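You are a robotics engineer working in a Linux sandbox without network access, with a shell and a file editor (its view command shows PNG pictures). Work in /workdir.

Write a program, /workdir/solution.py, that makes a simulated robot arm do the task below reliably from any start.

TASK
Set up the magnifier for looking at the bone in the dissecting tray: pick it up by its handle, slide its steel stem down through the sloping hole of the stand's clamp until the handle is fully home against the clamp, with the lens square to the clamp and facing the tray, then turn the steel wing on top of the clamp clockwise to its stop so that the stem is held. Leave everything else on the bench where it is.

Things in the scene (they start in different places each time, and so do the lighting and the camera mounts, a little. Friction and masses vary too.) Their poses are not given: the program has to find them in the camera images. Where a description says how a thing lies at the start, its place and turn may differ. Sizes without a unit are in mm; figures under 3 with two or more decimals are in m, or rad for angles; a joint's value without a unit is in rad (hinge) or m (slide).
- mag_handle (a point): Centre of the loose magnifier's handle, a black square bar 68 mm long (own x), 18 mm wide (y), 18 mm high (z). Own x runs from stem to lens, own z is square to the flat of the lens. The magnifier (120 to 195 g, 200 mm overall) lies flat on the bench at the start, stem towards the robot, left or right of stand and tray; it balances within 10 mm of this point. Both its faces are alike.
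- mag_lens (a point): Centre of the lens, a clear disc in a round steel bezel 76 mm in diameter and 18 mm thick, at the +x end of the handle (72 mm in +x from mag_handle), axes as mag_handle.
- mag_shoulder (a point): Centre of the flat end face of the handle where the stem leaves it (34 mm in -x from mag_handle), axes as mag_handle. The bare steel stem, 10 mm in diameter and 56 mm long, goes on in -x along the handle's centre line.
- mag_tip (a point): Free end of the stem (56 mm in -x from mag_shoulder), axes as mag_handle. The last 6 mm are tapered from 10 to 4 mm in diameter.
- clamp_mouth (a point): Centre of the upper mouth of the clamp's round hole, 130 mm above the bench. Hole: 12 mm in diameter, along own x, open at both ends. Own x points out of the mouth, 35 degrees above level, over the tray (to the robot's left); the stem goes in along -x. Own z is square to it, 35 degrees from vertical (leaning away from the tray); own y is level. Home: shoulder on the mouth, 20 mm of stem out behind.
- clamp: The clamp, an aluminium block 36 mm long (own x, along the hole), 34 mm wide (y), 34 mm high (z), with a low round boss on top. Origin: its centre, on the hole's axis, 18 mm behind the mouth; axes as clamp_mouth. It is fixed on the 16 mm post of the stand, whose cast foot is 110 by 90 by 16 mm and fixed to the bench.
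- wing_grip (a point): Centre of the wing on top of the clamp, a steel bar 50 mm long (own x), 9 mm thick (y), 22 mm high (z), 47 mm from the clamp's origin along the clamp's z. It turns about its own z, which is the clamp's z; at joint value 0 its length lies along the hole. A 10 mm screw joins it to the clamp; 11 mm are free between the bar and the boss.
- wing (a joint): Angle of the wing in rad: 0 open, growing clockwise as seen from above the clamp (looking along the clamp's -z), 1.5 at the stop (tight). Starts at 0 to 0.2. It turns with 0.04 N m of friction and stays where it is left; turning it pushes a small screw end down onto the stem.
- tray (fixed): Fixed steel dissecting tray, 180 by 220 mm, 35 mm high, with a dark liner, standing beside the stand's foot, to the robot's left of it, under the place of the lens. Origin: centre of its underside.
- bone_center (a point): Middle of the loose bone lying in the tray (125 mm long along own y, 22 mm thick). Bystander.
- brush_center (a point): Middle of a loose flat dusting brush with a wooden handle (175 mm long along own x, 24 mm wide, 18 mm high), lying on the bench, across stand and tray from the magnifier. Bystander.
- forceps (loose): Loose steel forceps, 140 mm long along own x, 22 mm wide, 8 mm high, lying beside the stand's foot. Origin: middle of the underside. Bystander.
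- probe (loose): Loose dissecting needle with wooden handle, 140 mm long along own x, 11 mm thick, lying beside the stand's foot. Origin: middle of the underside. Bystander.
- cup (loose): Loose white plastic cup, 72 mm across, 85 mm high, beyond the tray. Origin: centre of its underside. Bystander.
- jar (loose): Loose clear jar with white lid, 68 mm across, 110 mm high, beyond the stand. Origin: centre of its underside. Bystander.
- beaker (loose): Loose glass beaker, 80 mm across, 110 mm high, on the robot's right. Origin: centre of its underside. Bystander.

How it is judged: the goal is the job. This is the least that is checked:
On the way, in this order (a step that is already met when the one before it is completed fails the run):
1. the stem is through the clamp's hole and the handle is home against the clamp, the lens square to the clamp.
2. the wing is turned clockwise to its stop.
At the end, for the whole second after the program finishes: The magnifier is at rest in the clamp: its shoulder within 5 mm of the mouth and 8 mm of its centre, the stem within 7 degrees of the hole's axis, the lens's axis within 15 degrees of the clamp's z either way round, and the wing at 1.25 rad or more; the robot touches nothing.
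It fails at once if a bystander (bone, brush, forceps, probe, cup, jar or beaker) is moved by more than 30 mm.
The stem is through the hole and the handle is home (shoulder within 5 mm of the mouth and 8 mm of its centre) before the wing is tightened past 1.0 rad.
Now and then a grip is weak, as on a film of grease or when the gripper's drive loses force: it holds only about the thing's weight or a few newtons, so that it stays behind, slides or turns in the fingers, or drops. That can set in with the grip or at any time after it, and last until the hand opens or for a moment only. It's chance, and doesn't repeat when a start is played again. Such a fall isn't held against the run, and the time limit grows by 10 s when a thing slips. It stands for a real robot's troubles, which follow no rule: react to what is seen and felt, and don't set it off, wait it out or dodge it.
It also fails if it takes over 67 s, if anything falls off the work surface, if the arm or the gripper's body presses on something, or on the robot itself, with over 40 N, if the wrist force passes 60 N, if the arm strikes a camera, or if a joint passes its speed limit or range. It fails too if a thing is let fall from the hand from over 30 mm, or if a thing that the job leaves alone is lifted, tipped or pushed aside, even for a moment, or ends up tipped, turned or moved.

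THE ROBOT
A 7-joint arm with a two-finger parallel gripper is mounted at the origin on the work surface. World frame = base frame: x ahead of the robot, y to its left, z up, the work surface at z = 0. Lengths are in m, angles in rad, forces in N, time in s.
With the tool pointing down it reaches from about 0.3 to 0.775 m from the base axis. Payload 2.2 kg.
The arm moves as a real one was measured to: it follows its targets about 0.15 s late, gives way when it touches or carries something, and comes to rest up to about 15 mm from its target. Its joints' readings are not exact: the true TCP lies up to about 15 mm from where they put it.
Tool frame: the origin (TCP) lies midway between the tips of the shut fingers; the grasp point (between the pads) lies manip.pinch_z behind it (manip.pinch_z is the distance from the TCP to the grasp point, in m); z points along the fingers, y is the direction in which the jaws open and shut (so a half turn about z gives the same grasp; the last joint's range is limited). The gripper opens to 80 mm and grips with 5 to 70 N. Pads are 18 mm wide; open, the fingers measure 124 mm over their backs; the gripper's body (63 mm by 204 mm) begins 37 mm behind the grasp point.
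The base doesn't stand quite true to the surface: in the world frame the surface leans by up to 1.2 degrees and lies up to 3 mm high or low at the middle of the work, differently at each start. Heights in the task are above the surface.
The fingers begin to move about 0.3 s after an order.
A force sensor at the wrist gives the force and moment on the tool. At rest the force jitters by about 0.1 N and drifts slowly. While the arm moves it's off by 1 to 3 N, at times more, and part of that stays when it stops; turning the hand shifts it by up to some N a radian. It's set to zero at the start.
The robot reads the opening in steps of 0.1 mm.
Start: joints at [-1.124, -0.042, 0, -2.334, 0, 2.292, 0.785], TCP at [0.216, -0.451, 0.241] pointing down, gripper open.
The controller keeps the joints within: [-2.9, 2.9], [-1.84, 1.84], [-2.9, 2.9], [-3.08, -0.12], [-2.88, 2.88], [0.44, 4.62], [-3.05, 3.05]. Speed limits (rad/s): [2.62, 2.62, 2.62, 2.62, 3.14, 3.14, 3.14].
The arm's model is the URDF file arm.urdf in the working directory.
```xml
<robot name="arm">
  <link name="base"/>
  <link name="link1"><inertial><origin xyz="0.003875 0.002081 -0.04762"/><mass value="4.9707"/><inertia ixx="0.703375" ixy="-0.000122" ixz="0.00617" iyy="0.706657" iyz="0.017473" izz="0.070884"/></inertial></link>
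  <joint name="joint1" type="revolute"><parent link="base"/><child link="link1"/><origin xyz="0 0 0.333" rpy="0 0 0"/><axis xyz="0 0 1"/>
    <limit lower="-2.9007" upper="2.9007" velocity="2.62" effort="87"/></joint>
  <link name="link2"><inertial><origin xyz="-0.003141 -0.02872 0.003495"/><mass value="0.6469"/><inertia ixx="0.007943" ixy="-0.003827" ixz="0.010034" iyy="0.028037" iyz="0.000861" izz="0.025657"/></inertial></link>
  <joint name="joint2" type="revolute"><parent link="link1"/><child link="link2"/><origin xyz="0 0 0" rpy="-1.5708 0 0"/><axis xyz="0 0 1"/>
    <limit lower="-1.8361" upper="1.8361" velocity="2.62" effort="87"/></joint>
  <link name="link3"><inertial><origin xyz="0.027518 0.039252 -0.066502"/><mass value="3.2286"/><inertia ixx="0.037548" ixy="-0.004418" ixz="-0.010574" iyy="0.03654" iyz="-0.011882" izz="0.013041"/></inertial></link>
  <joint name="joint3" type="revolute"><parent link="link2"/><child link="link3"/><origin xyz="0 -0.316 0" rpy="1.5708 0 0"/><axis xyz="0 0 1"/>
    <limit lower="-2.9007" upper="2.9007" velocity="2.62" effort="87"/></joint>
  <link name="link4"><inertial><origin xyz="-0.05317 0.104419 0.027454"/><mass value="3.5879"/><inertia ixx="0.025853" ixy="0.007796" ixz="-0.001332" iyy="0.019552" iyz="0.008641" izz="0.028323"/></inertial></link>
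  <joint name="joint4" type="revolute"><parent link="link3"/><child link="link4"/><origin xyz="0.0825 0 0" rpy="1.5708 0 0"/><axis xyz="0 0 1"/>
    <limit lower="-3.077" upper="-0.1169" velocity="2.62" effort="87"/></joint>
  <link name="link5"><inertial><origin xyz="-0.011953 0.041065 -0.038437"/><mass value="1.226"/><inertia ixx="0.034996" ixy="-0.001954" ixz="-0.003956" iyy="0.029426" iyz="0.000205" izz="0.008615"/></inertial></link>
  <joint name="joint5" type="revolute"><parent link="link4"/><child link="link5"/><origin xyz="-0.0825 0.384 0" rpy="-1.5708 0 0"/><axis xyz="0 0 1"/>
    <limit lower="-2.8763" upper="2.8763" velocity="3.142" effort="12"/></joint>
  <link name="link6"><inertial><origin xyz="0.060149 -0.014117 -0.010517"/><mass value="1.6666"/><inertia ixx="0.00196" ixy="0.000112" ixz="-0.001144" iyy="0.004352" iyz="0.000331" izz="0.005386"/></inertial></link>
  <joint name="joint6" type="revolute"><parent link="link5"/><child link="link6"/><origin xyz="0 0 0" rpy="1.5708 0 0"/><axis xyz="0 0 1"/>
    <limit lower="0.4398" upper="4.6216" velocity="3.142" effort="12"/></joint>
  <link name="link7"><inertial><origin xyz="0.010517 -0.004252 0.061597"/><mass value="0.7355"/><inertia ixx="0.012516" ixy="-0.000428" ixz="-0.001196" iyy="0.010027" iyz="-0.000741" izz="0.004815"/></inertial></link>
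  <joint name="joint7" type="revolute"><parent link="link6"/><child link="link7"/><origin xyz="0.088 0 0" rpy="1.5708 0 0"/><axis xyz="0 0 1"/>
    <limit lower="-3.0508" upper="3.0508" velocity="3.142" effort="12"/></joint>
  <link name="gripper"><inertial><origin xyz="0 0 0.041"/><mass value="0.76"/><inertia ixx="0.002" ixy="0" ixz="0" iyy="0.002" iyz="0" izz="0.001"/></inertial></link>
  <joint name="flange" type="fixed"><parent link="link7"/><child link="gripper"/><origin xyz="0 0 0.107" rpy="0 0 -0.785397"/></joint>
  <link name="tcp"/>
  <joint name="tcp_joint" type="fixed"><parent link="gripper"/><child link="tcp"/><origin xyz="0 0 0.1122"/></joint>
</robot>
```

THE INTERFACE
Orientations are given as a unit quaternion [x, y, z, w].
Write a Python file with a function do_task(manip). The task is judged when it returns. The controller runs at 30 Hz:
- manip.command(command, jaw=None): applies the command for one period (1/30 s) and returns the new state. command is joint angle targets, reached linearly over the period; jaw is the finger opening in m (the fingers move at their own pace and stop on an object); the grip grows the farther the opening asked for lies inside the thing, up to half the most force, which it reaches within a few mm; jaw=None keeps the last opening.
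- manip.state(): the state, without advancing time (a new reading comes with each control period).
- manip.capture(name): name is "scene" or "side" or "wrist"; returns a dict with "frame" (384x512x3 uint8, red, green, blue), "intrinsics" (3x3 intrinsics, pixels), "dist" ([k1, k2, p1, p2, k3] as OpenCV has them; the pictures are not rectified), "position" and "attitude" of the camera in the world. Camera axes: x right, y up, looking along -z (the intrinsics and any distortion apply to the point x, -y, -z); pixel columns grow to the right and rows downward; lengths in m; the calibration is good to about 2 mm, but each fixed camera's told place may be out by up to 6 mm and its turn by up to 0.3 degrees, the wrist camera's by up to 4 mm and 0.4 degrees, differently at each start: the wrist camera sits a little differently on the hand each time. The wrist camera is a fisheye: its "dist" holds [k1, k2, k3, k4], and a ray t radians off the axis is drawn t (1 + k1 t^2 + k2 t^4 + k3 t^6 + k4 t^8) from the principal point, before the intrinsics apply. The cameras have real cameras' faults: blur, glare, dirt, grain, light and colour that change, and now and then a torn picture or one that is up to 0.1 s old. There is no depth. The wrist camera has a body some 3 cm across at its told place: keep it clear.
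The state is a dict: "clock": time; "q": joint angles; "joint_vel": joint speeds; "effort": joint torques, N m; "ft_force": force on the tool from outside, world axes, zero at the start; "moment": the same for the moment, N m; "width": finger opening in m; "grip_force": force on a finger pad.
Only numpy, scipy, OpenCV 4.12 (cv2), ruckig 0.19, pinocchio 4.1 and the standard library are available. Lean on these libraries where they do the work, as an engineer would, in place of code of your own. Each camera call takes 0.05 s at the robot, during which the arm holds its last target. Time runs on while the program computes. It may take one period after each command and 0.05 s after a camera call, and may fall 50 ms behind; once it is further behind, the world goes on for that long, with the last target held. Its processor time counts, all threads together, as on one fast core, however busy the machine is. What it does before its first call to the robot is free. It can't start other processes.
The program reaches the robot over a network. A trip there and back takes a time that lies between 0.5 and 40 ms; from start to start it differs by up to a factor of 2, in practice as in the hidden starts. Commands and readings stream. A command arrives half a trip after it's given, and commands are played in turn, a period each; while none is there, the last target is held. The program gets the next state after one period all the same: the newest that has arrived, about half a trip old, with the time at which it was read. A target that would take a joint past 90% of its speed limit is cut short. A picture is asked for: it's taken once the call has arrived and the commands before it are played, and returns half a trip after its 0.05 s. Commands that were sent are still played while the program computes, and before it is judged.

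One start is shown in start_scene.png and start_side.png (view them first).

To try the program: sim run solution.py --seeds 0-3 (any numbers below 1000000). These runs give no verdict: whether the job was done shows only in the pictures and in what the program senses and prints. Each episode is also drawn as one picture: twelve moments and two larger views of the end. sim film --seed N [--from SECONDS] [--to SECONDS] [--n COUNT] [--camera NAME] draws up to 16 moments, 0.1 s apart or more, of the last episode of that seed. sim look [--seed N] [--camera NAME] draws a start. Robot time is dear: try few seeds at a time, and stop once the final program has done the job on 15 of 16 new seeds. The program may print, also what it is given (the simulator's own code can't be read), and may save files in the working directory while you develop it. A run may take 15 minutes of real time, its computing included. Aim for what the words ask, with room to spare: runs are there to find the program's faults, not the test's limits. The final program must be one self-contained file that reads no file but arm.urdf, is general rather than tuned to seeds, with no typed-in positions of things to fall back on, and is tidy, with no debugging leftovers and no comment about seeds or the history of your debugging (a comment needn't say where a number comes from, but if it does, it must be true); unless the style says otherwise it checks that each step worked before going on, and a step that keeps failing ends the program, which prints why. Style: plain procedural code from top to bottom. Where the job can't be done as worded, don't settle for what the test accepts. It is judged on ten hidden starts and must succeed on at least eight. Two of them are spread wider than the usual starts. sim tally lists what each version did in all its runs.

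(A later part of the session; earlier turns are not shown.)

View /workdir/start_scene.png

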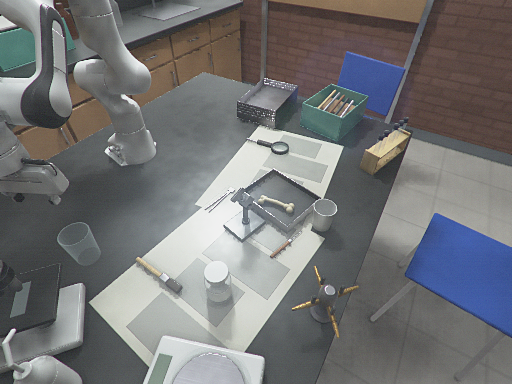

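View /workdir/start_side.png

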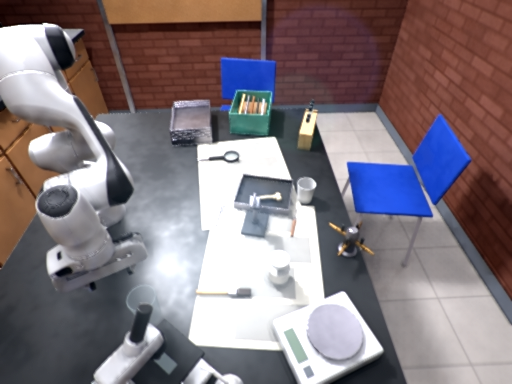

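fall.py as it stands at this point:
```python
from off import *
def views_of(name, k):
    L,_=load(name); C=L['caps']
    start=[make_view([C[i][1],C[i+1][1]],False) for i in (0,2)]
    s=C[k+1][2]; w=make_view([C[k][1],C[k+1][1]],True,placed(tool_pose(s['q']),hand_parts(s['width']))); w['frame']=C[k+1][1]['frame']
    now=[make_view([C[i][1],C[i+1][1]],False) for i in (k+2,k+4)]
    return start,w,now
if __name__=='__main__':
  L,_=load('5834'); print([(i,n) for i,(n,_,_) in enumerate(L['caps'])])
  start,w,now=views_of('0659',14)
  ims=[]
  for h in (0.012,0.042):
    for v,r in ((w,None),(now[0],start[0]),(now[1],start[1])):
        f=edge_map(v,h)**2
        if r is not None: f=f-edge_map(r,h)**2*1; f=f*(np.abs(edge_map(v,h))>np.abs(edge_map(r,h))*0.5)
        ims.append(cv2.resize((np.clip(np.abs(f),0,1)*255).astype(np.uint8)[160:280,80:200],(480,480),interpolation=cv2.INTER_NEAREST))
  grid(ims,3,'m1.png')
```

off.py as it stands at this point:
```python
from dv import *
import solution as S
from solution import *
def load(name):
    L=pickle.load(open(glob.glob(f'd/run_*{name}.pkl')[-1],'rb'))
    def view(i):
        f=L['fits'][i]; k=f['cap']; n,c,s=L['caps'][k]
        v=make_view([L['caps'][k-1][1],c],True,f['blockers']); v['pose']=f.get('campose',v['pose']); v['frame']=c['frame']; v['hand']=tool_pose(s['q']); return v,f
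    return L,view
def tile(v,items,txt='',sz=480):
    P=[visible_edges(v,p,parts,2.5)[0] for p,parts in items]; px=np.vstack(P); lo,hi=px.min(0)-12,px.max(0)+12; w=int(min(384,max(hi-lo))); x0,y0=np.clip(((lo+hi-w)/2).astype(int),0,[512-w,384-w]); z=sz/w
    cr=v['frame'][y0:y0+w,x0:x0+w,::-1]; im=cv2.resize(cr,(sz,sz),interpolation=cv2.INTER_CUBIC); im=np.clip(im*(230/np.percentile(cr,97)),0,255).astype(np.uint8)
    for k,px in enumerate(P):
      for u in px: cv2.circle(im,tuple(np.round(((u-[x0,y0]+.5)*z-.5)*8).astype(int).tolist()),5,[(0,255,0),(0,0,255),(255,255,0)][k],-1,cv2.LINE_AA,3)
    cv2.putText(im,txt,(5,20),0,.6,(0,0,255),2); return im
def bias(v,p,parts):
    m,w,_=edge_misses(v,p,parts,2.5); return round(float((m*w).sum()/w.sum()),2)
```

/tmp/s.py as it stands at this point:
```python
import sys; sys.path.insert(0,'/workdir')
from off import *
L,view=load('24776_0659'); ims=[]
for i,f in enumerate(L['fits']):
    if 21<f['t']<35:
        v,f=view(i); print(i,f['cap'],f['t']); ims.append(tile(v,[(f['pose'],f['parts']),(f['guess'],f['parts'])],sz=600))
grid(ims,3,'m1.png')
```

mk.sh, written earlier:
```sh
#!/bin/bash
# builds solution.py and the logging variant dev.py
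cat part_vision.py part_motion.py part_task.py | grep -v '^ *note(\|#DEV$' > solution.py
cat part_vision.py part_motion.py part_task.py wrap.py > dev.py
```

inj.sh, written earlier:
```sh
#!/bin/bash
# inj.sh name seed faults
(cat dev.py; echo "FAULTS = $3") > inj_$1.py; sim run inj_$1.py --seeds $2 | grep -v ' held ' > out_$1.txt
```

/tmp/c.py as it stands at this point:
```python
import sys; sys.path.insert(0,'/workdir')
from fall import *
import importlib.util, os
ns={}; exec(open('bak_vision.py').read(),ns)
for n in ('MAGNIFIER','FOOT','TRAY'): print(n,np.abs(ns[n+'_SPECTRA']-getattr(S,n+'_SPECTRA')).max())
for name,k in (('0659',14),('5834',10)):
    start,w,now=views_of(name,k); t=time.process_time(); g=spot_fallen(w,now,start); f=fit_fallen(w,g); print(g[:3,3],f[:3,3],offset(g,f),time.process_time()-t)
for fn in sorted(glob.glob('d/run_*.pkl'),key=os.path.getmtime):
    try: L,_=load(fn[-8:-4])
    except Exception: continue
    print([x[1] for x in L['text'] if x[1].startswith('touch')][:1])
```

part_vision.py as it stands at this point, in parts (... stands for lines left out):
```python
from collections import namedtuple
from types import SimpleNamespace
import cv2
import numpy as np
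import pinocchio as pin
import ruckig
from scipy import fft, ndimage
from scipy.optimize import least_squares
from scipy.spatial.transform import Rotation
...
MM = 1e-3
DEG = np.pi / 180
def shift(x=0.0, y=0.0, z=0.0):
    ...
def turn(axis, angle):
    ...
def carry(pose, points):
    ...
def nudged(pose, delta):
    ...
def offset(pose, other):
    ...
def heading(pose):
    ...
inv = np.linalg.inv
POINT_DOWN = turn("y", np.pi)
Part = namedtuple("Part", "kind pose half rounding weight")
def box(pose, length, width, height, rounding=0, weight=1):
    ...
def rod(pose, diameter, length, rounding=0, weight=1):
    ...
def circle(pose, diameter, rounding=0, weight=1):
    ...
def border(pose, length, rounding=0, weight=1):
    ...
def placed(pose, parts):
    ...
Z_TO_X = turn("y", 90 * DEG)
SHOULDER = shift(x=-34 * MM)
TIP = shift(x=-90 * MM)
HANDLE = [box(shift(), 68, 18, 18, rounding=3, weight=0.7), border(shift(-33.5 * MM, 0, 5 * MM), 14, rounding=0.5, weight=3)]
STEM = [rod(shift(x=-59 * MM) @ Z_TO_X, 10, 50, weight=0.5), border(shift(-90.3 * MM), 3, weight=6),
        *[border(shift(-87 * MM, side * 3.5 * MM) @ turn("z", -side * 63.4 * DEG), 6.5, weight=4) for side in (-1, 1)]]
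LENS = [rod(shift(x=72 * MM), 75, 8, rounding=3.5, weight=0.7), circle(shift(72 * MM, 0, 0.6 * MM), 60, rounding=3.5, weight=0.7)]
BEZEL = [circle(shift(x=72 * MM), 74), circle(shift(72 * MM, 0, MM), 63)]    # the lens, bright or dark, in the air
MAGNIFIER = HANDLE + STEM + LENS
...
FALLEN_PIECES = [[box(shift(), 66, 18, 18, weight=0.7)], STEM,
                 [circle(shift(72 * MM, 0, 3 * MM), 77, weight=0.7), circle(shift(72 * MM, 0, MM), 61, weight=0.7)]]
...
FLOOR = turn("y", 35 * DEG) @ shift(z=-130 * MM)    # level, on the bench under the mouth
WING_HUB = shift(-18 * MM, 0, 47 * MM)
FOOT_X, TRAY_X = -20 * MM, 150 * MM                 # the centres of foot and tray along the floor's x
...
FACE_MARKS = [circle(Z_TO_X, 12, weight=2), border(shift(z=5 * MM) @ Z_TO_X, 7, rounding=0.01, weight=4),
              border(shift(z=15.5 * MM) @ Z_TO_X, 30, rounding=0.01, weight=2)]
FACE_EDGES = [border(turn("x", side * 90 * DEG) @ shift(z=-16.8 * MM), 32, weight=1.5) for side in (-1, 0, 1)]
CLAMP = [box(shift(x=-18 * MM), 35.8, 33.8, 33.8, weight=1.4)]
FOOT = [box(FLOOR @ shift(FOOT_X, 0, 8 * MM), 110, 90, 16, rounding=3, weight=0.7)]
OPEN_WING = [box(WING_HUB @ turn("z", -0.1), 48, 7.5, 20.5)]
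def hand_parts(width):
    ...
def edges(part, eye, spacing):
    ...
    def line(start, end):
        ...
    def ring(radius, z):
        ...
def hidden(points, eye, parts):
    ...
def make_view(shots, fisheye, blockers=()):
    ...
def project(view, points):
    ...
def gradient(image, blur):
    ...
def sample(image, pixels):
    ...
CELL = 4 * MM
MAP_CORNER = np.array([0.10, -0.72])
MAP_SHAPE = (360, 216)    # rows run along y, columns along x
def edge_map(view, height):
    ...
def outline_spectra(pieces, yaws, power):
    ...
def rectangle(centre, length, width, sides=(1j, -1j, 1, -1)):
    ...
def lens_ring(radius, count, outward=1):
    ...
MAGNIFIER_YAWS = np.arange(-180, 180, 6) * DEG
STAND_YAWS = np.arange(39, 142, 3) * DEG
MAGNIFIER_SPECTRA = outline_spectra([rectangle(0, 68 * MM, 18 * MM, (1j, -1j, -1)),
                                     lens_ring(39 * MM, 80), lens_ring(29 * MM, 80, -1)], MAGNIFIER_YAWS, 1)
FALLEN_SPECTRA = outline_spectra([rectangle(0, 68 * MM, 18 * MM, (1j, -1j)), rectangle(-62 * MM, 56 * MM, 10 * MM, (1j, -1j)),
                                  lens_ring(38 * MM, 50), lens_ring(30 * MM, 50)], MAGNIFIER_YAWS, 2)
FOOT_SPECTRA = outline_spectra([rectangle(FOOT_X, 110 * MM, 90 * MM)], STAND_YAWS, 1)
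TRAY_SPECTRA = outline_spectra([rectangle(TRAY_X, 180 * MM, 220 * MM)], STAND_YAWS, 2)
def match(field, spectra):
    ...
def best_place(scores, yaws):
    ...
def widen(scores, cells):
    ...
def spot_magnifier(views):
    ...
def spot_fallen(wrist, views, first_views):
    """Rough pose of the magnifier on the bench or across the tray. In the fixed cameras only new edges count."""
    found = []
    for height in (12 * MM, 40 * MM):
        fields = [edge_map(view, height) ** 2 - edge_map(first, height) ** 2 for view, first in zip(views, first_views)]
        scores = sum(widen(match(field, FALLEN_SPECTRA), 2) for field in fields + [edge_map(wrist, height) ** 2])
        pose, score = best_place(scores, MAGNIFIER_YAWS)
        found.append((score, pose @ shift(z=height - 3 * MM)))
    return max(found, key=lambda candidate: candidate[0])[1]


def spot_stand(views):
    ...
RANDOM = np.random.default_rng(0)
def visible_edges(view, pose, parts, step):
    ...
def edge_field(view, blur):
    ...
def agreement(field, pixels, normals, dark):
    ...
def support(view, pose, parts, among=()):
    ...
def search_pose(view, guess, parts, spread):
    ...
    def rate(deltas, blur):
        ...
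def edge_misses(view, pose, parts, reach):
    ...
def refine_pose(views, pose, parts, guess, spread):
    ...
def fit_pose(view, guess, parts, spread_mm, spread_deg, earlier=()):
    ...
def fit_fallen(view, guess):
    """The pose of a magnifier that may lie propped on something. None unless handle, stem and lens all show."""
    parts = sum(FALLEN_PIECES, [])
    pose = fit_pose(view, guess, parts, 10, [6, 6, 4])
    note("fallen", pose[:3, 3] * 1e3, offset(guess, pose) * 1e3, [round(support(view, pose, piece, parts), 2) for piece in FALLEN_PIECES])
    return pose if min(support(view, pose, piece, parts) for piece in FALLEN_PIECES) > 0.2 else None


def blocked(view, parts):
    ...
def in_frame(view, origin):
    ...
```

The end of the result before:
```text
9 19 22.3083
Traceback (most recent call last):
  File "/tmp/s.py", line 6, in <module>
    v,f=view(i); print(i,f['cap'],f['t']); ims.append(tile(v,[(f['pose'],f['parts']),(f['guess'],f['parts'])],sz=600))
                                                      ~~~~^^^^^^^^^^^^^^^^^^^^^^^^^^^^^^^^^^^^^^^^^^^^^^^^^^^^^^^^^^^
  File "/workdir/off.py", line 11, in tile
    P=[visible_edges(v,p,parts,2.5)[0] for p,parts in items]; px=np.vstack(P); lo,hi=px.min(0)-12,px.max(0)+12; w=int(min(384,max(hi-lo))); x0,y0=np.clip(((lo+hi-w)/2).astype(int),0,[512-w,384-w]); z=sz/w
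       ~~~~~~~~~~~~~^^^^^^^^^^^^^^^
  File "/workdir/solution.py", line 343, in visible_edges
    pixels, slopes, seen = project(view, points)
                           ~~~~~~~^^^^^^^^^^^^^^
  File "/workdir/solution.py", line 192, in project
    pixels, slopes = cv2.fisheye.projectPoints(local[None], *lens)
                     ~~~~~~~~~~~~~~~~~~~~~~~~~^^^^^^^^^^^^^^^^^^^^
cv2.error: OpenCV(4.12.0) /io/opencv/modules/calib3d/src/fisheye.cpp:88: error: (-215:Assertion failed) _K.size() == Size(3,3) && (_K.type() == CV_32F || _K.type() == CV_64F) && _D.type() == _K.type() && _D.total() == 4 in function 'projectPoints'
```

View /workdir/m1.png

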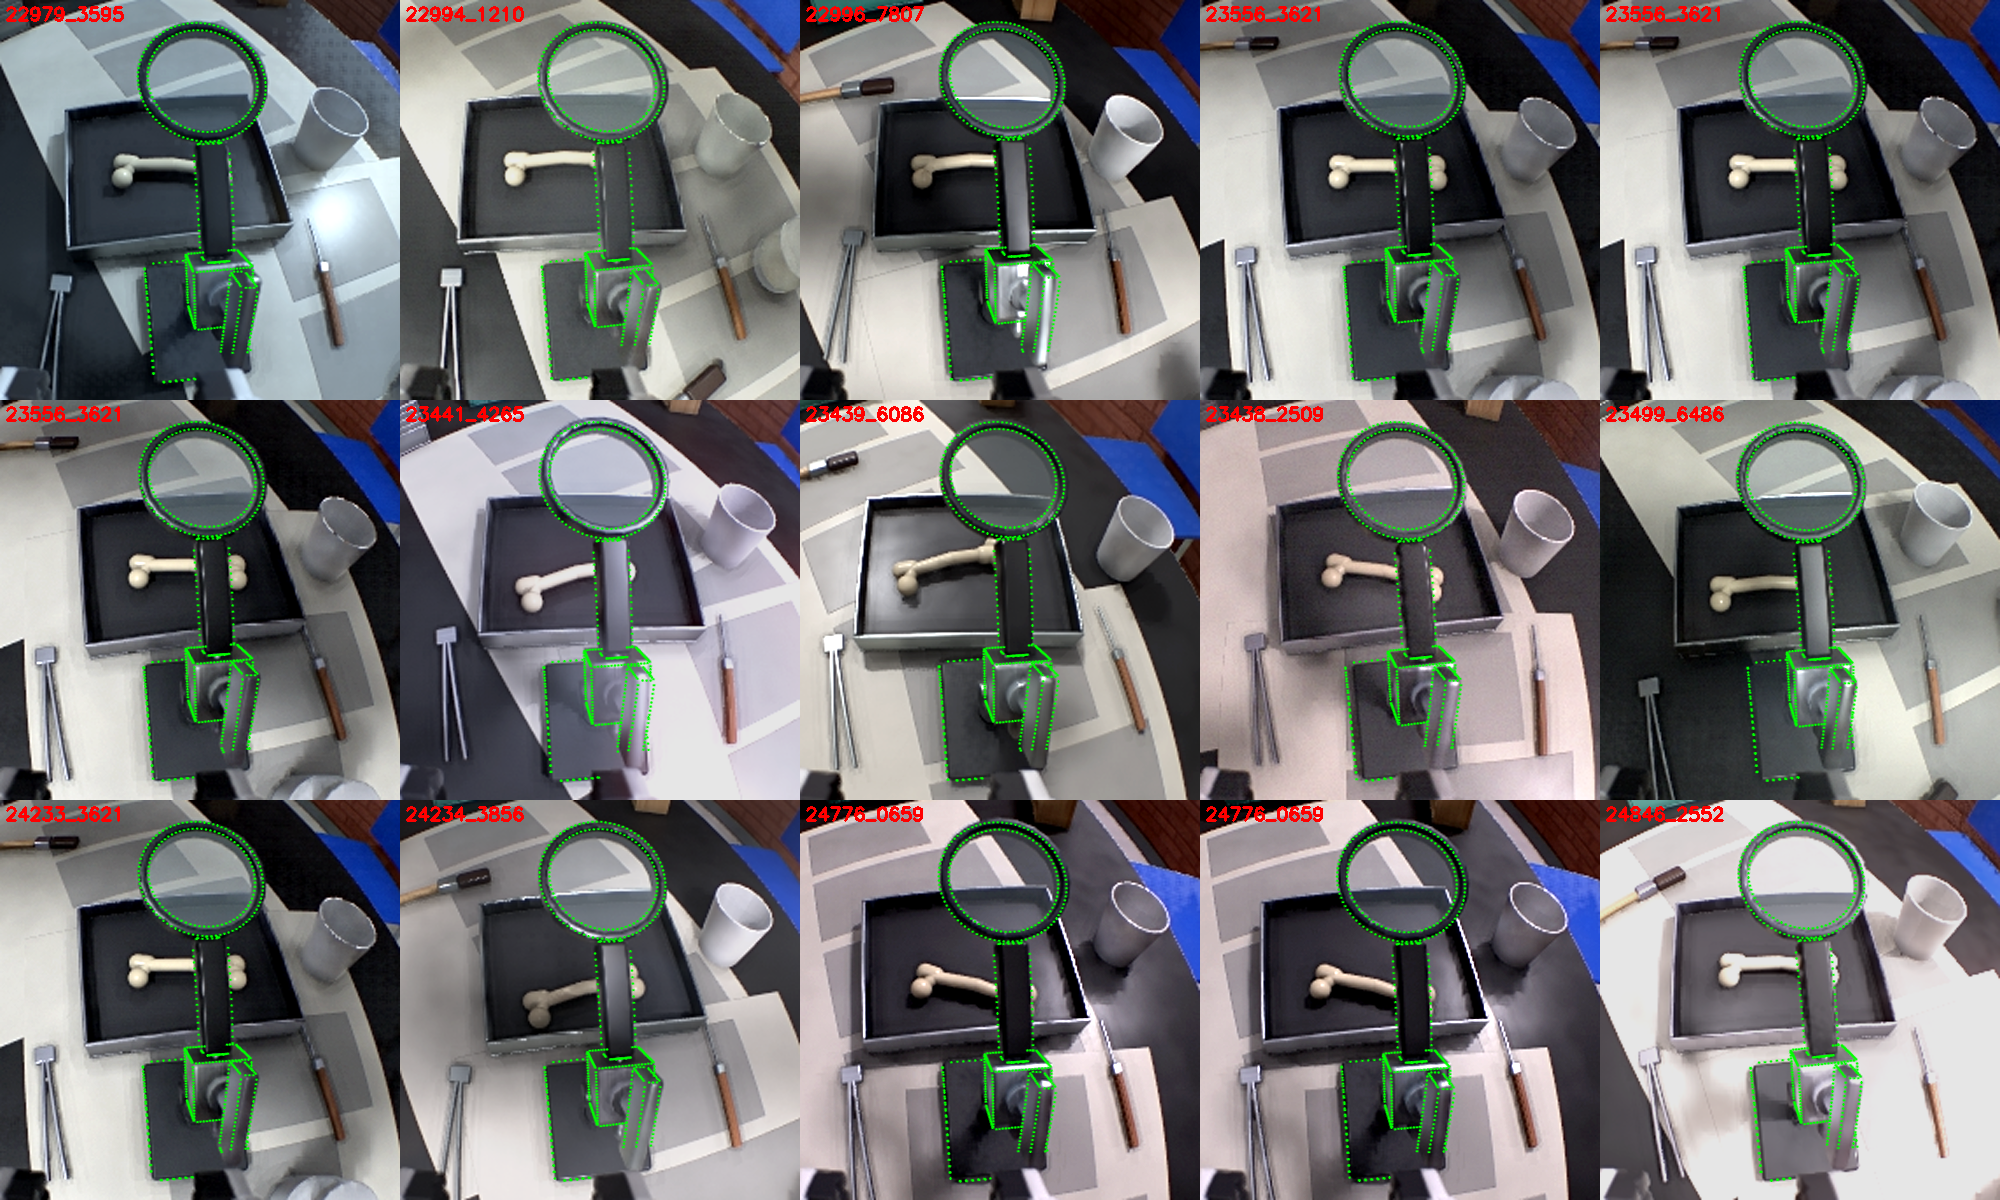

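```bash
cd /workdir && cat > fall4.py <<'E'
from fall import *
import os
def searches():
  for fn in sorted(glob.glob('d/run_*.pkl'),key=os.path.getmtime)[-12:]:
    try: L,_=load(fn[-14:-4])
    except Exception: continue
    C=L['caps']
    for k in range(4,len(C)-5):
        if C[k+1][0]=='wrist' and C[k+2][0]=='scene': yield fn[-14:-4],k,views_of(fn[-14:-4],k)
parts=sum(FALLEN_PIECES,[])
if __name__=='__main__':
 ims=[]
 for name,k,(start,w,now) in searches():
  for h in (.012,.04):
    sf=sum(widen(match(edge_map(v,h)**2-edge_map(r,h)**2,FALLEN_SPECTRA),2) for v,r in zip(now,start)); sw=match(edge_map(w,h)**2,FALLEN_SPECTRA)
    for lab,sc in (('fixed',sf),('w2',sf+widen(sw,2)),('w6',sf+widen(sw,6))):
        p,v=best_place(sc,MAGNIFIER_YAWS); f=fit_pose(w,p@shift(z=h-.003),parts,[15,15,10],[6,6,4])
        print(name,k,h,lab,p[:2,3]*1e3,round(heading(p),2),round(v,2),'->',f[:3,3]*1e3,round(heading(f),2),[round(support(w,f,x,parts),2) for x in FALLEN_PIECES])
  ims.append(tile(w,[(f,parts)],name,sz=400))
 grid(ims,5,'m1.png')
E
OMP_NUM_THREADS=1 python3 fall4.py
```

```text
24268_5834 10 0.012 fixed [724. 260.] -0.73 0.51 -> [754.95 255.54  15.63] -0.71 [0.43, 0.67, 0.71]
24268_5834 10 0.012 w2 [744. 256.] -0.73 0.92 -> [756.5  256.15  13.54] -0.71 [0.44, 0.71, 0.71]
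24268_5834 10 0.012 w6 [736. 260.] -0.73 0.96 -> [755.98 256.05  14.04] -0.71 [0.43, 0.7, 0.71]
24268_5834 10 0.04 fixed [728. 228.] -0.63 0.44 -> [742.91 246.48  40.02] -0.64 [0.47, 0.48, 0.69]
24268_5834 10 0.04 w2 [740. 240.] -0.73 0.8 -> [745.58 248.41  35.12] -0.69 [0.45, 0.51, 0.67]
24268_5834 10 0.04 w6 [732. 228.] -0.73 0.86 -> [744.36 246.58  37.98] -0.69 [0.48, 0.52, 0.6]
24347_0659 14 0.012 fixed [632. 152.] 1.68 0.71 -> [660.95 109.91  13.18] 1.55 [0.32, -0.27, 0.52]
24347_0659 14 0.012 w2 [632. 156.] 1.68 0.76 -> [672.59 110.32  14.61] 1.68 [0.5, 0.3, 0.56]
24347_0659 14 0.012 w6 [632. 156.] 1.68 0.83 -> [672.71 110.44  14.41] 1.68 [0.5, 0.3, 0.56]
24347_0659 14 0.04 fixed [636. 120.] 1.68 0.81 -> [665.98 106.68  38.04] 1.67 [0.44, 0.6, 0.59]
24347_0659 14 0.04 w2 [644. 116.] 1.68 0.95 -> [666.35 106.74  37.21] 1.67 [0.44, 0.6, 0.59]
24347_0659 14 0.04 w6 [644. 124.] 1.68 1.12 -> [666.42 106.98  36.81] 1.67 [0.43, 0.59, 0.59]
24776_0659 14 0.012 fixed [548. 260.] -1.05 0.46 -> [582.63 230.3    9.73] -1.02 [0.1, 0.05, 0.66]
24776_0659 14 0.012 w2 [660. 200.] -3.14 0.61 -> [691.45 178.43   8.54] -3.02 [0.05, 0.41, 0.64]
24776_0659 14 0.012 w6 [624. 128.] 2.09 0.72 -> [652.52 104.33  10.6 ] 2.04 [0.47, 0.35, 0.66]
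24776_0659 14 0.04 fixed [556. 236.] -1.05 0.44 -> [577.96 224.07  34.35] -1.01 [0.08, -0.06, 0.59]
24776_0659 14 0.04 w2 [640. 116.] 2.2 0.73 -> [651.14  99.86  38.88] 2.13 [0.53, 0.39, 0.57]
24776_0659 14 0.04 w6 [628. 112.] 2.09 0.78 -> [652.87 104.07  29.09] 2.08 [0.61, 0.52, 0.59]
24776_0659 20 0.012 fixed [548. 260.] -1.05 0.46 -> [579.43 233.55   4.47] -1.0 [0.01, -0.06, 0.71]
24776_0659 20 0.012 w2 [660. 200.] -3.14 0.65 -> [691.01 181.37   5.55] -3.06 [0.21, 0.32, 0.67]
24776_0659 20 0.012 w6 [624. 128.] 2.09 0.71 -> [655.61 111.28   9.14] 2.1 [0.25, 0.43, 0.71]
24776_0659 20 0.04 fixed [556. 236.] -1.05 0.44 -> [575.43 220.88  35.67] -1.03 [-0.01, -0.01, 0.6]
24776_0659 20 0.04 w2 [672. 180.] -2.93 0.7 -> [683.72 173.04  36.94] -2.94 [0.23, 0.47, 0.61]
24776_0659 20 0.04 w6 [628. 108.] 2.09 0.71 -> [651.16 103.99  31.37] 2.08 [0.36, 0.75, 0.68]
24776_0659 28 0.012 fixed [548. 260.] -1.05 0.46 -> [574.34 226.34   7.78] -1.04 [-0.09, 0.03, 0.64]
24776_0659 28 0.012 w2 [660. 200.] -3.14 0.62 -> [683.77 173.95  11.11] -3.01 [0.05, 0.14, 0.65]
24776_0659 28 0.012 w6 [620. 124.] 1.99 0.71 -> [646.38  99.84  12.76] 2.05 [0.6, 0.58, 0.7]
24776_0659 28 0.04 fixed [556. 236.] -1.05 0.44 -> [576.43 222.79  32.41] -1.03 [-0.08, -0.08, 0.72]
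24776_0659 28 0.04 w2 [632. 104.] 1.99 0.73 -> [647.27  97.28  33.37] 2.05 [0.59, 0.69, 0.7]
24776_0659 28 0.04 w6 [628. 108.] 1.99 0.77 -> [647.15  97.53  33.09] 2.05 [0.59, 0.68, 0.7]
```

```bash
cd /workdir && python3 - <<'E'
v=open('part_vision.py').read()
old=v[v.index("        fields = [edge_map(view, height) ** 2 - edge"):v.index("        pose, score = best_place(scores, MAGNIFIER_YAWS)\n        found")]
new='''        scores = widen(match(edge_map(wrist, height) ** 2, FALLEN_SPECTRA), 6)
        for view, first in zip(views, first_views):
            scores += widen(match(edge_map(view, height) ** 2 - edge_map(first, height) ** 2, FALLEN_SPECTRA), 2)
'''
v=v.replace(old,new)
v=v.replace("fit_pose(view, guess, parts, 10, [6, 6, 4])","fit_pose(view, guess, parts, [15, 15, 10], [6, 6, 4])").replace("for piece in FALLEN_PIECES) > 0.2 ","for piece in FALLEN_PIECES) > 0.24 ")
open('part_vision.py','w').write(v)
E
./mk.sh; (./inj.sh e 24 "[dict(look=3,delay=0.3,jaw=0.0185,dur=0.8)]"; ./inj.sh f 25 "[dict(look=2,delay=0.8,jaw=0.01797,dur=30), dict(look=6,delay=1.6,jaw=0.0095,dur=30)]"; cat out_e.txt out_f.txt)
```

```text
seed 24: ran (21.37 s, 1.72 s of it while the program computed)
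  peaks (forces smoothed over 0.04 s; joint_speed as a share of its limit): {'wrist_N': 7.06, 'joint_speed': 0.64}
  printed:
    [  0.0] rough [ 0.62 -0.05  0.13] 1.414 0.479
    [  0.0] magnifier [ 0.54 -0.34  0.01] -0.105
    [  4.3] lying [  2.83 -10.88   8.51  -1.87 -11.87  11.66] 0.398
    [  7.1] touch [-1.95 -0.86  7.78  3.2   1.35 -1.69]
    [ 14.8] stand [  6.06 -15.61   4.59 -25.45  12.67  12.87] [0.4, 0.28, 0.27, 0.42]
    [ 15.2] INJECT {'look': 3, 'delay': 0.3, 'jaw': 0.0185, 'dur': 0.8, 't0': 15.05, 'said': True}
    [ 16.8] The magnifier has dropped.
    [ 18.7] fallen [537.37 -77.58  37.68] [ -20.07  -15.55    0.68   12.93  -34.3  -131.42] [0.71, 0.53, 0.6]
    [ 18.7] Stopped: the magnifier lies too close to the stand for the hand.
    log d/run_24973_0977.pkl
seed 24 drawn, picture: /workdir/pics/film_44_24.png
1 run
seed 25: ran (51.78 s, 1.58 s of it while the program computed)
  peaks (forces smoothed over 0.04 s; joint_speed as a share of its limit): {'wrist_N': 15.96, 'joint_speed': 0.64}
  printed:
    [  0.0] rough [ 0.44 -0.13  0.13] 1.414 0.454
    [  0.0] magnifier [0.46 0.38 0.01] 0.0
    [  3.7] lying [15.69 -2.61  3.01 -1.46  0.07 12.05] 0.426
    [  6.3] touch [-0.38 -0.44 -0.68  1.13 -0.5   1.02]
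    [  9.6] INJECT {'look': 2, 'delay': 0.8, 'jaw': 0.01797, 'dur': 30, 't0': 9.558300000000001, 'said': True}
    [ 13.2] Laying the magnifier down to take a new grip.
    [ 20.7] lying [  2.57  24.91   2.71  -0.94  -3.87 220.44] 0.304
    [ 23.4] touch [-0.37 -0.29  2.37  0.49  0.01  1.26]
    [ 30.4] stand [  2.67  -9.56  10.99 -12.95  22.86 -46.94] [0.63, 0.55, 0.35, 0.54]
    [ 32.0] INJECT {'look': 6, 'delay': 1.6, 'jaw': 0.0095, 'dur': 30, 't0': 31.9583, 'said': True}
    [ 32.4] hole [ 2.31  2.31 -0.16 -0.29  0.07 -0.12] [0.33, 0.35]
    [ 35.4] enter False 23.242 [ 0.11  0.22 -0.18] [-23.24   0.52   0.69  -1.89  -0.1    0.57]
    [ 37.4] push True [40.02  2.96 -6.05] [-3.62 12.44 10.64]
    [ 38.9] depth 57.533
    [ 42.4] confirm [-10.9   11.47  -2.05  -5.47  12.15  -9.67] 0.702 0.314 0.194
    [ 47.6] wing True 1.533 0.01 [ 3.26 -0.35 -2.29] [ 3.22  0.53 -6.9 ]
    [ 50.3] The magnifier is home and the wing is tight.
    log d/run_25060_4970.pkl
seed 25 drawn, picture: /workdir/pics/film_45_25.png
1 run
```

View /workdir/pics/film_44_24.png

```bash
cd /workdir && sim film --seed 25 --from 9.5 --to 20.5 --n 16 --camera side; sim tally | tail -6
```

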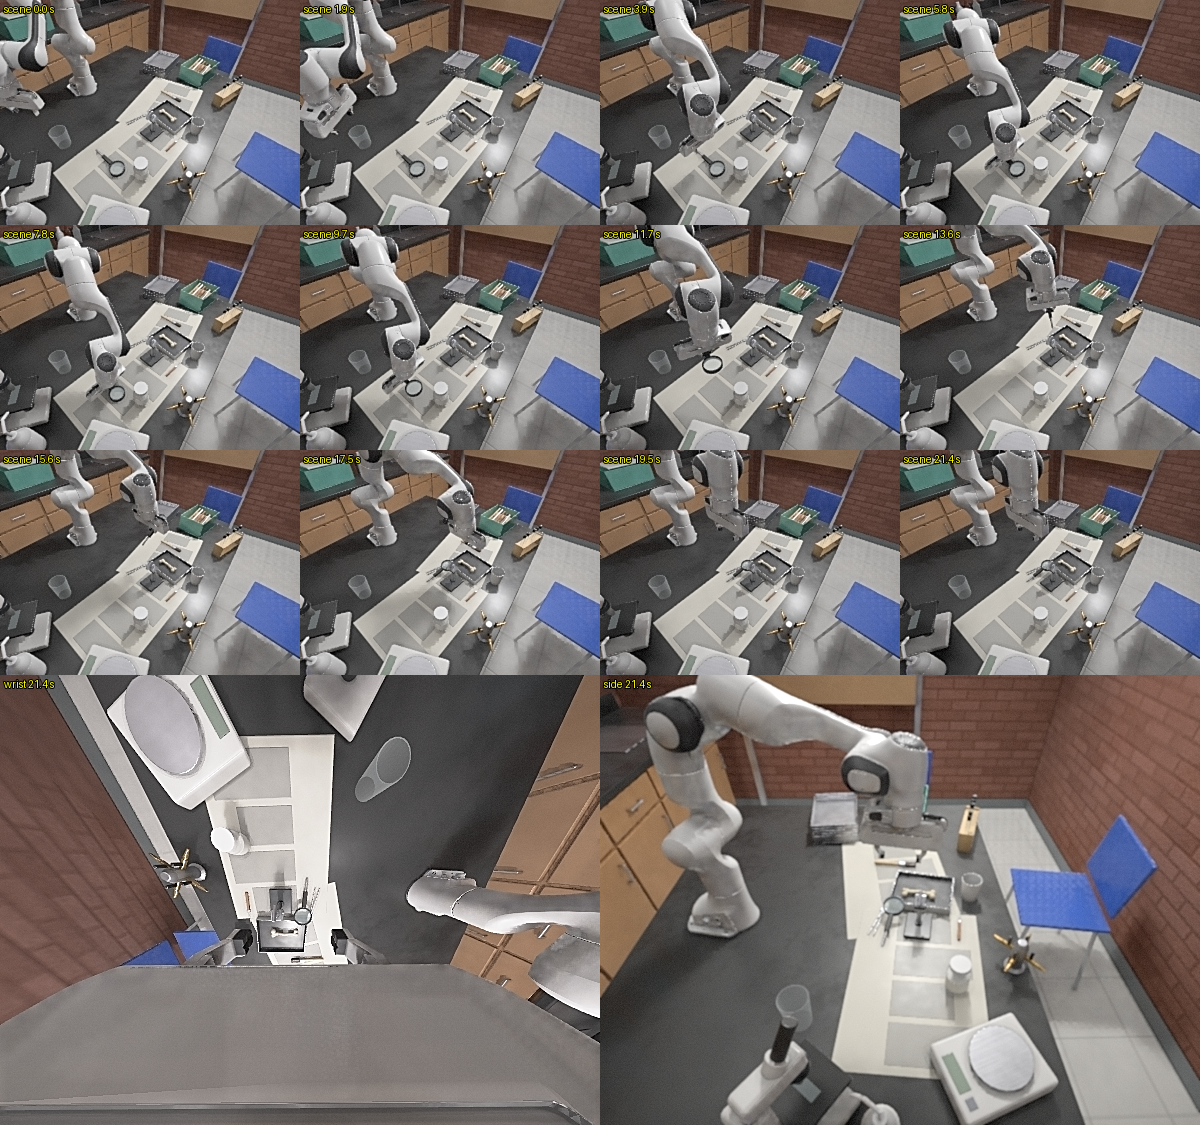

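```text
picture: /workdir/pics/part_0_25.png
version 10, inj_c.py: 1 runs, on seeds 22; peak wrist force 42 N, highest fall 86 mm, largest shift of a thing to be left alone 11 mm
version 11, inj_c.py: 1 runs, on seeds 22; peak wrist force 17 N, highest fall 104 mm, largest shift of a thing to be left alone 4 mm
version 12, inj_d.py: 1 runs, on seeds 23; peak wrist force 17 N, highest fall 0 mm, largest shift of a thing to be left alone 0 mm
version 13, inj_e.py: 1 runs, on seeds 24; peak wrist force 7 N, highest fall 169 mm, largest shift of a thing to be left alone 12 mm
version 14, inj_f.py: 1 runs, on seeds 25; peak wrist force 16 N, highest fall 157 mm, largest shift of a thing to be left alone 0 mm
The program as it stands hasn't run.
```

View /workdir/pics/part_0_25.png

```bash
cd /workdir && cat > /tmp/s.py <<'E'
import sys; sys.path.insert(0,'/workdir')
from off import *
L,view=load('25060_4970')
for t,x in L['text']:
    if t<21: print(t,x)
for c,j,s,_ in L['cmd'][::5]:
    if 9<s['clock']<20: print(round(s['clock'],2),j,round(s['width']*1e3,1),round(s['grip_force'],1),tool_pose(s['q'])[:3,3]*1e3,np.array(s['ft_force']),np.array(s['moment']))
E
OMP_NUM_THREADS=1 python3 /tmp/s.py
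```

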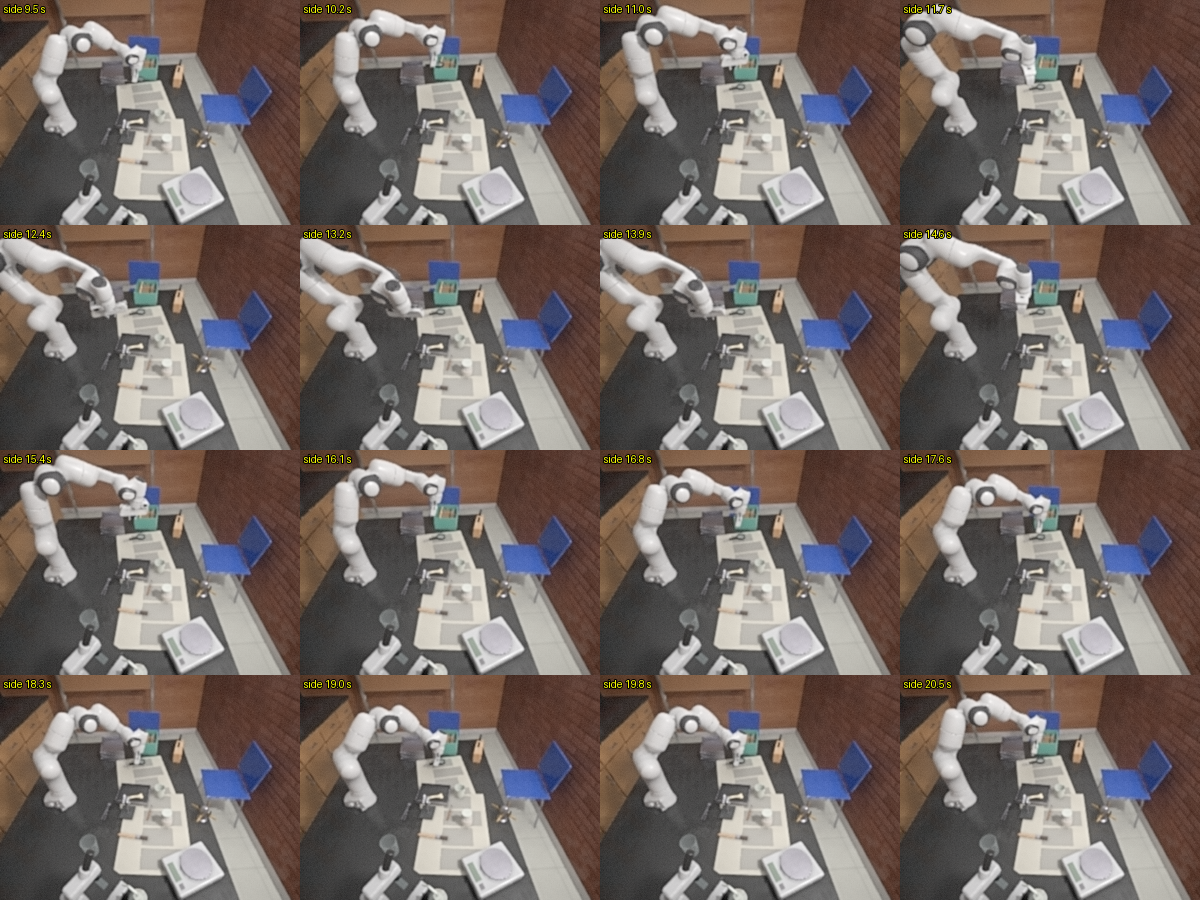

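```text
0 rough [ 0.44 -0.13  0.13] 1.414 0.454
0 magnifier [0.46 0.38 0.01] 0.0
3.7417 lying [15.69 -2.61  3.01 -1.46  0.07 12.05] 0.426
6.2583 touch [-0.38 -0.44 -0.68  1.13 -0.5   1.02]
8.7583 held [-4.79 -3.01 -1.33  0.14 -1.74 -0.94] 0.71 [-4.81 -3.06 -1.57  0.27  0.2  -1.4 ] 0.71 34.992
9.5917 INJECT {'look': 2, 'delay': 0.8, 'jaw': 0.01797, 'dur': 30, 't0': 9.558300000000001, 'said': True}
13.225 held [ -7.94  -3.11  -2.74   0.39 -43.51   1.99] -0.02 [ 35.6   -2.64   0.16   0.59 -13.5   -7.44] 0.19 0.0
13.225 Laying the magnifier down to take a new grip.
20.725 lying [  2.57  24.91   2.71  -0.94  -3.87 220.44] 0.304
9.16 0.0 17.8 35.0 [483.89 373.63  76.6 ] [-0.13  0.12 -1.85] [ 0.01 -0.57  0.01]
9.32 0.0 17.8 35.0 [483.96 373.67  79.19] [ 0.33  0.41 -3.6 ] [-0.   -0.61  0.  ]
9.49 0.0 17.8 35.0 [484.15 373.78 100.3 ] [ 0.    1.41 -2.92] [ 0.   -0.62  0.  ]
9.66 0.01797 17.8 35.0 [484.22 373.87 139.63] [-0.87  0.88 -1.96] [ 0.02 -0.58 -0.  ]
9.82 0.01797 17.8 35.0 [484.2  373.98 181.55] [-0.36 -0.17 -3.35] [ 0.01 -0.57 -0.  ]
9.99 0.01797 17.8 35.0 [484.1  373.92 219.47] [ 0.02 -0.22 -0.8 ] [ 0.01 -0.53  0.01]
10.16 0.01797 18.0 2.6 [484.09 373.85 237.63] [ 0.26  0.03 -0.96] [ 0.01 -0.52  0.01]
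10.32 0.01797 18.0 0.1 [484.15 373.5  239.32] [-0.2   0.86 -0.54] [ 0.03 -0.42  0.01]
10.49 0.01797 18.0 0.0 [486.96 366.   243.57] [-0.9   1.15  0.07] [ 0.08 -0.44  0.02]
10.66 0.01797 18.0 0.0 [491.18 343.53 250.57] [-1.29  0.97  0.75] [ 0.06 -0.42  0.02]
10.82 0.01797 18.0 0.0 [495.38 306.76 260.35] [0.41 0.56 2.48] [-0.06 -0.43  0.01]
10.99 0.01797 18.0 0.0 [496.13 265.36 270.48] [-0.08 -0.64  0.93] [-0.14 -0.41  0.02]
11.16 0.01797 18.0 0.0 [492.56 224.75 279.  ] [1.04 0.95 0.69] [-0.2  -0.37  0.01]
11.32 0.01797 18.0 0.0 [485.16 185.47 285.58] [-0.93  0.46 -0.5 ] [-0.25 -0.33  0.  ]
11.49 0.01797 18.0 0.0 [474.26 148.03 290.24] [-0.04 -0.91  1.57] [-0.3  -0.28  0.02]
11.66 0.01797 18.0 0.0 [460.17 112.85 293.  ] [0.14 0.82 1.25] [-0.33 -0.23  0.02]
11.82 0.01797 18.0 0.0 [443.28  80.23 293.82] [1.23 1.33 1.29] [-0.38 -0.19  0.01]
11.99 0.01797 18.0 0.0 [424.05  50.48 292.65] [2.16 1.87 2.58] [-0.41 -0.15  0.01]
12.16 0.01797 18.0 0.0 [402.95  23.83 289.49] [0.78 0.51 0.74] [-0.43 -0.09  0.01]
12.32 0.01797 18.0 0.0 [381.15   0.99 284.59] [-1.29 -0.15 -0.7 ] [-0.51  0.02  0.  ]
12.49 0.01797 18.0 0.0 [364.61 -13.62 280.04] [ 0.1  -0.4   0.35] [-0.51  0.06 -0.01]
12.66 0.01797 18.0 0.0 [356.15 -20.28 277.67] [-0.99 -0.38 -0.12] [-0.52  0.09 -0.01]
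12.82 0.01797 18.0 0.0 [354.61 -21.34 277.49] [0.11 0.22 0.33] [-0.5   0.04  0.01]
12.99 0.01797 18.0 0.0 [354.5  -21.17 277.31] [-0.18  0.18  0.15] [-0.5   0.04  0.  ]
13.16 0.01797 18.0 0.0 [354.44 -20.81 277.1 ] [-0.16  0.22 -0.02] [-0.5   0.04  0.01]
13.62 0.01797 18.0 0.0 [354.45 -20.44 276.98] [-0.07  0.14  0.05] [-0.51  0.04  0.  ]
13.79 0.01797 18.0 0.0 [355.5  -20.11 276.25] [-0.76 -0.68  0.26] [-0.55  0.09 -0.  ]
13.96 0.01797 18.0 0.0 [364.96 -13.9  277.  ] [-0.21 -0.9  -0.54] [-0.55  0.06 -0.02]
14.12 0.01797 18.0 0.0 [381.61   0.65 281.58] [-0.7  -0.08  0.18] [-0.55 -0.01 -0.02]
14.29 0.01797 18.0 0.0 [402.65  23.53 287.67] [2.42 1.77 1.84] [-0.48 -0.09 -0.01]
14.46 0.01797 18.0 0.0 [423.03  50.15 292.04] [0.75 0.12 1.4 ] [-0.45 -0.14 -0.  ]
14.62 0.01797 18.0 0.0 [441.95  79.86 294.06] [ 0.9  -0.41 -1.43] [-0.41 -0.18 -0.  ]
14.79 0.01797 18.0 0.0 [458.67 112.38 293.99] [-0.81 -0.19 -2.14] [-0.37 -0.24 -0.  ]
14.96 0.01797 18.0 0.0 [472.57 147.45 292.09] [2.52 1.91 2.57] [-0.34 -0.29 -0.01]
15.12 0.01797 18.0 0.0 [483.25 184.7  288.36] [0.6 0.  0.5] [-0.3  -0.33  0.  ]
15.29 0.01797 18.0 0.0 [490.42 223.7  282.76] [-0.03  0.31 -0.32] [-0.25 -0.38  0.  ]
15.46 0.01797 18.0 0.0 [493.83 264.03 275.36] [ 1.56 -1.21  0.28] [-0.19 -0.42 -0.  ]
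15.62 0.01797 18.0 0.0 [493.3  305.17 266.25] [ 1.95 -1.02 -0.83] [-0.12 -0.46  0.  ]
15.79 0.01797 18.0 0.0 [489.37 342.5  256.64] [-0.91  0.21  0.28] [ 0.02 -0.45  0.  ]
15.96 0.01797 18.0 0.0 [485.36 365.85 249.88] [ 0.18  0.1  -0.56] [ 0.06 -0.45  0.02]
16.12 0.01797 18.0 0.0 [483.74 374.37 247.19] [-0.29  0.54 -0.27] [ 0.04 -0.45  0.  ]
16.29 0.01797 18.0 0.0 [484.23 374.79 245.89] [-0.31  0.54  1.26] [-0.02 -0.4   0.01]
16.46 0.01797 18.0 0.0 [489.56 375.4  230.35] [0.17 1.14 0.95] [-0.   -0.38  0.01]
16.62 0.01797 18.0 0.0 [501.   374.89 195.96] [0.62 1.49 0.53] [-0.01 -0.44  0.01]
16.79 0.01797 18.0 0.0 [513.47 374.5  158.23] [-0.16  0.93 -0.66] [-0.01 -0.5   0.01]
16.96 0.01797 18.0 0.0 [521.6  374.5  133.13] [ 0.56 -0.19 -1.24] [-0.01 -0.53  0.  ]
17.12 0.01797 18.0 0.0 [523.63 374.66 127.65] [-0.14  0.42  0.03] [-0.01 -0.46  0.  ]
17.29 0.01797 18.0 0.0 [523.55 374.52 124.52] [1.14 0.16 0.67] [ 0.   -0.45  0.  ]
17.46 0.01797 18.0 0.0 [520.16 374.01 111.78] [-0.87  1.17 -0.66] [-0.01 -0.45  0.01]
17.62 0.01797 18.0 0.0 [515.2  374.3   97.45] [ 0.05  0.08 -0.53] [-0.   -0.46  0.01]
17.79 0.01797 18.0 0.0 [510.49 374.17  83.3 ] [ 0.57 -0.03 -0.13] [ 0.01 -0.45  0.01]
17.96 0.01797 18.0 0.0 [505.8  374.01  69.1 ] [-0.11  0.62  0.6 ] [ 0.   -0.45  0.01]
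18.12 0.01797 18.0 0.0 [501.04 373.96  54.85] [0.12 0.06 0.78] [ 0.   -0.45  0.01]
18.29 0.01797 18.0 0.0 [496.31 373.93  40.63] [ 0.88 -0.04  0.55] [ 0.   -0.45  0.  ]
18.46 0.01797 18.0 0.0 [491.57 373.87  26.4 ] [-0.19  0.52 -0.2 ] [ 0.   -0.45  0.01]
18.62 0.01797 17.9 4.2 [490.88 374.43  23.56] [ 0.06 -2.16  7.62] [-0.37 -0.03  0.14]
18.79 0.05 17.9 7.3 [490.75 374.51  23.22] [ 0.48 -2.39 14.59] [-0.34  0.34  0.15]
18.96 0.05 17.9 7.3 [490.76 374.51  23.22] [ 0.51 -2.29 14.63] [-0.34  0.33  0.15]
19.12 0.05 24.2 7.1 [490.75 374.51  23.22] [-0.1  -2.85 14.16] [-0.41  0.38  0.18]
19.29 0.05 40.2 6.7 [490.68 374.47  23.15] [ 0.32 -2.61 13.59] [-0.27  0.31  0.17]
19.46 0.05 49.6 6.5 [490.53 374.53  23.1 ] [ 0.38 -2.66 13.23] [-0.22  0.24  0.15]
19.62 0.08 49.9 6.5 [490.52 374.52  23.1 ] [ 0.42 -2.75 13.28] [-0.22  0.24  0.16]
19.79 0.08 49.9 2.6 [490.21 374.44  23.46] [1.98 0.36 5.04] [ 0.16 -0.55 -0.05]
19.96 0.08 53.4 0.0 [484.63 373.36  29.37] [ 0.03  0.43 -2.07] [-0.03 -0.46  0.01]
```

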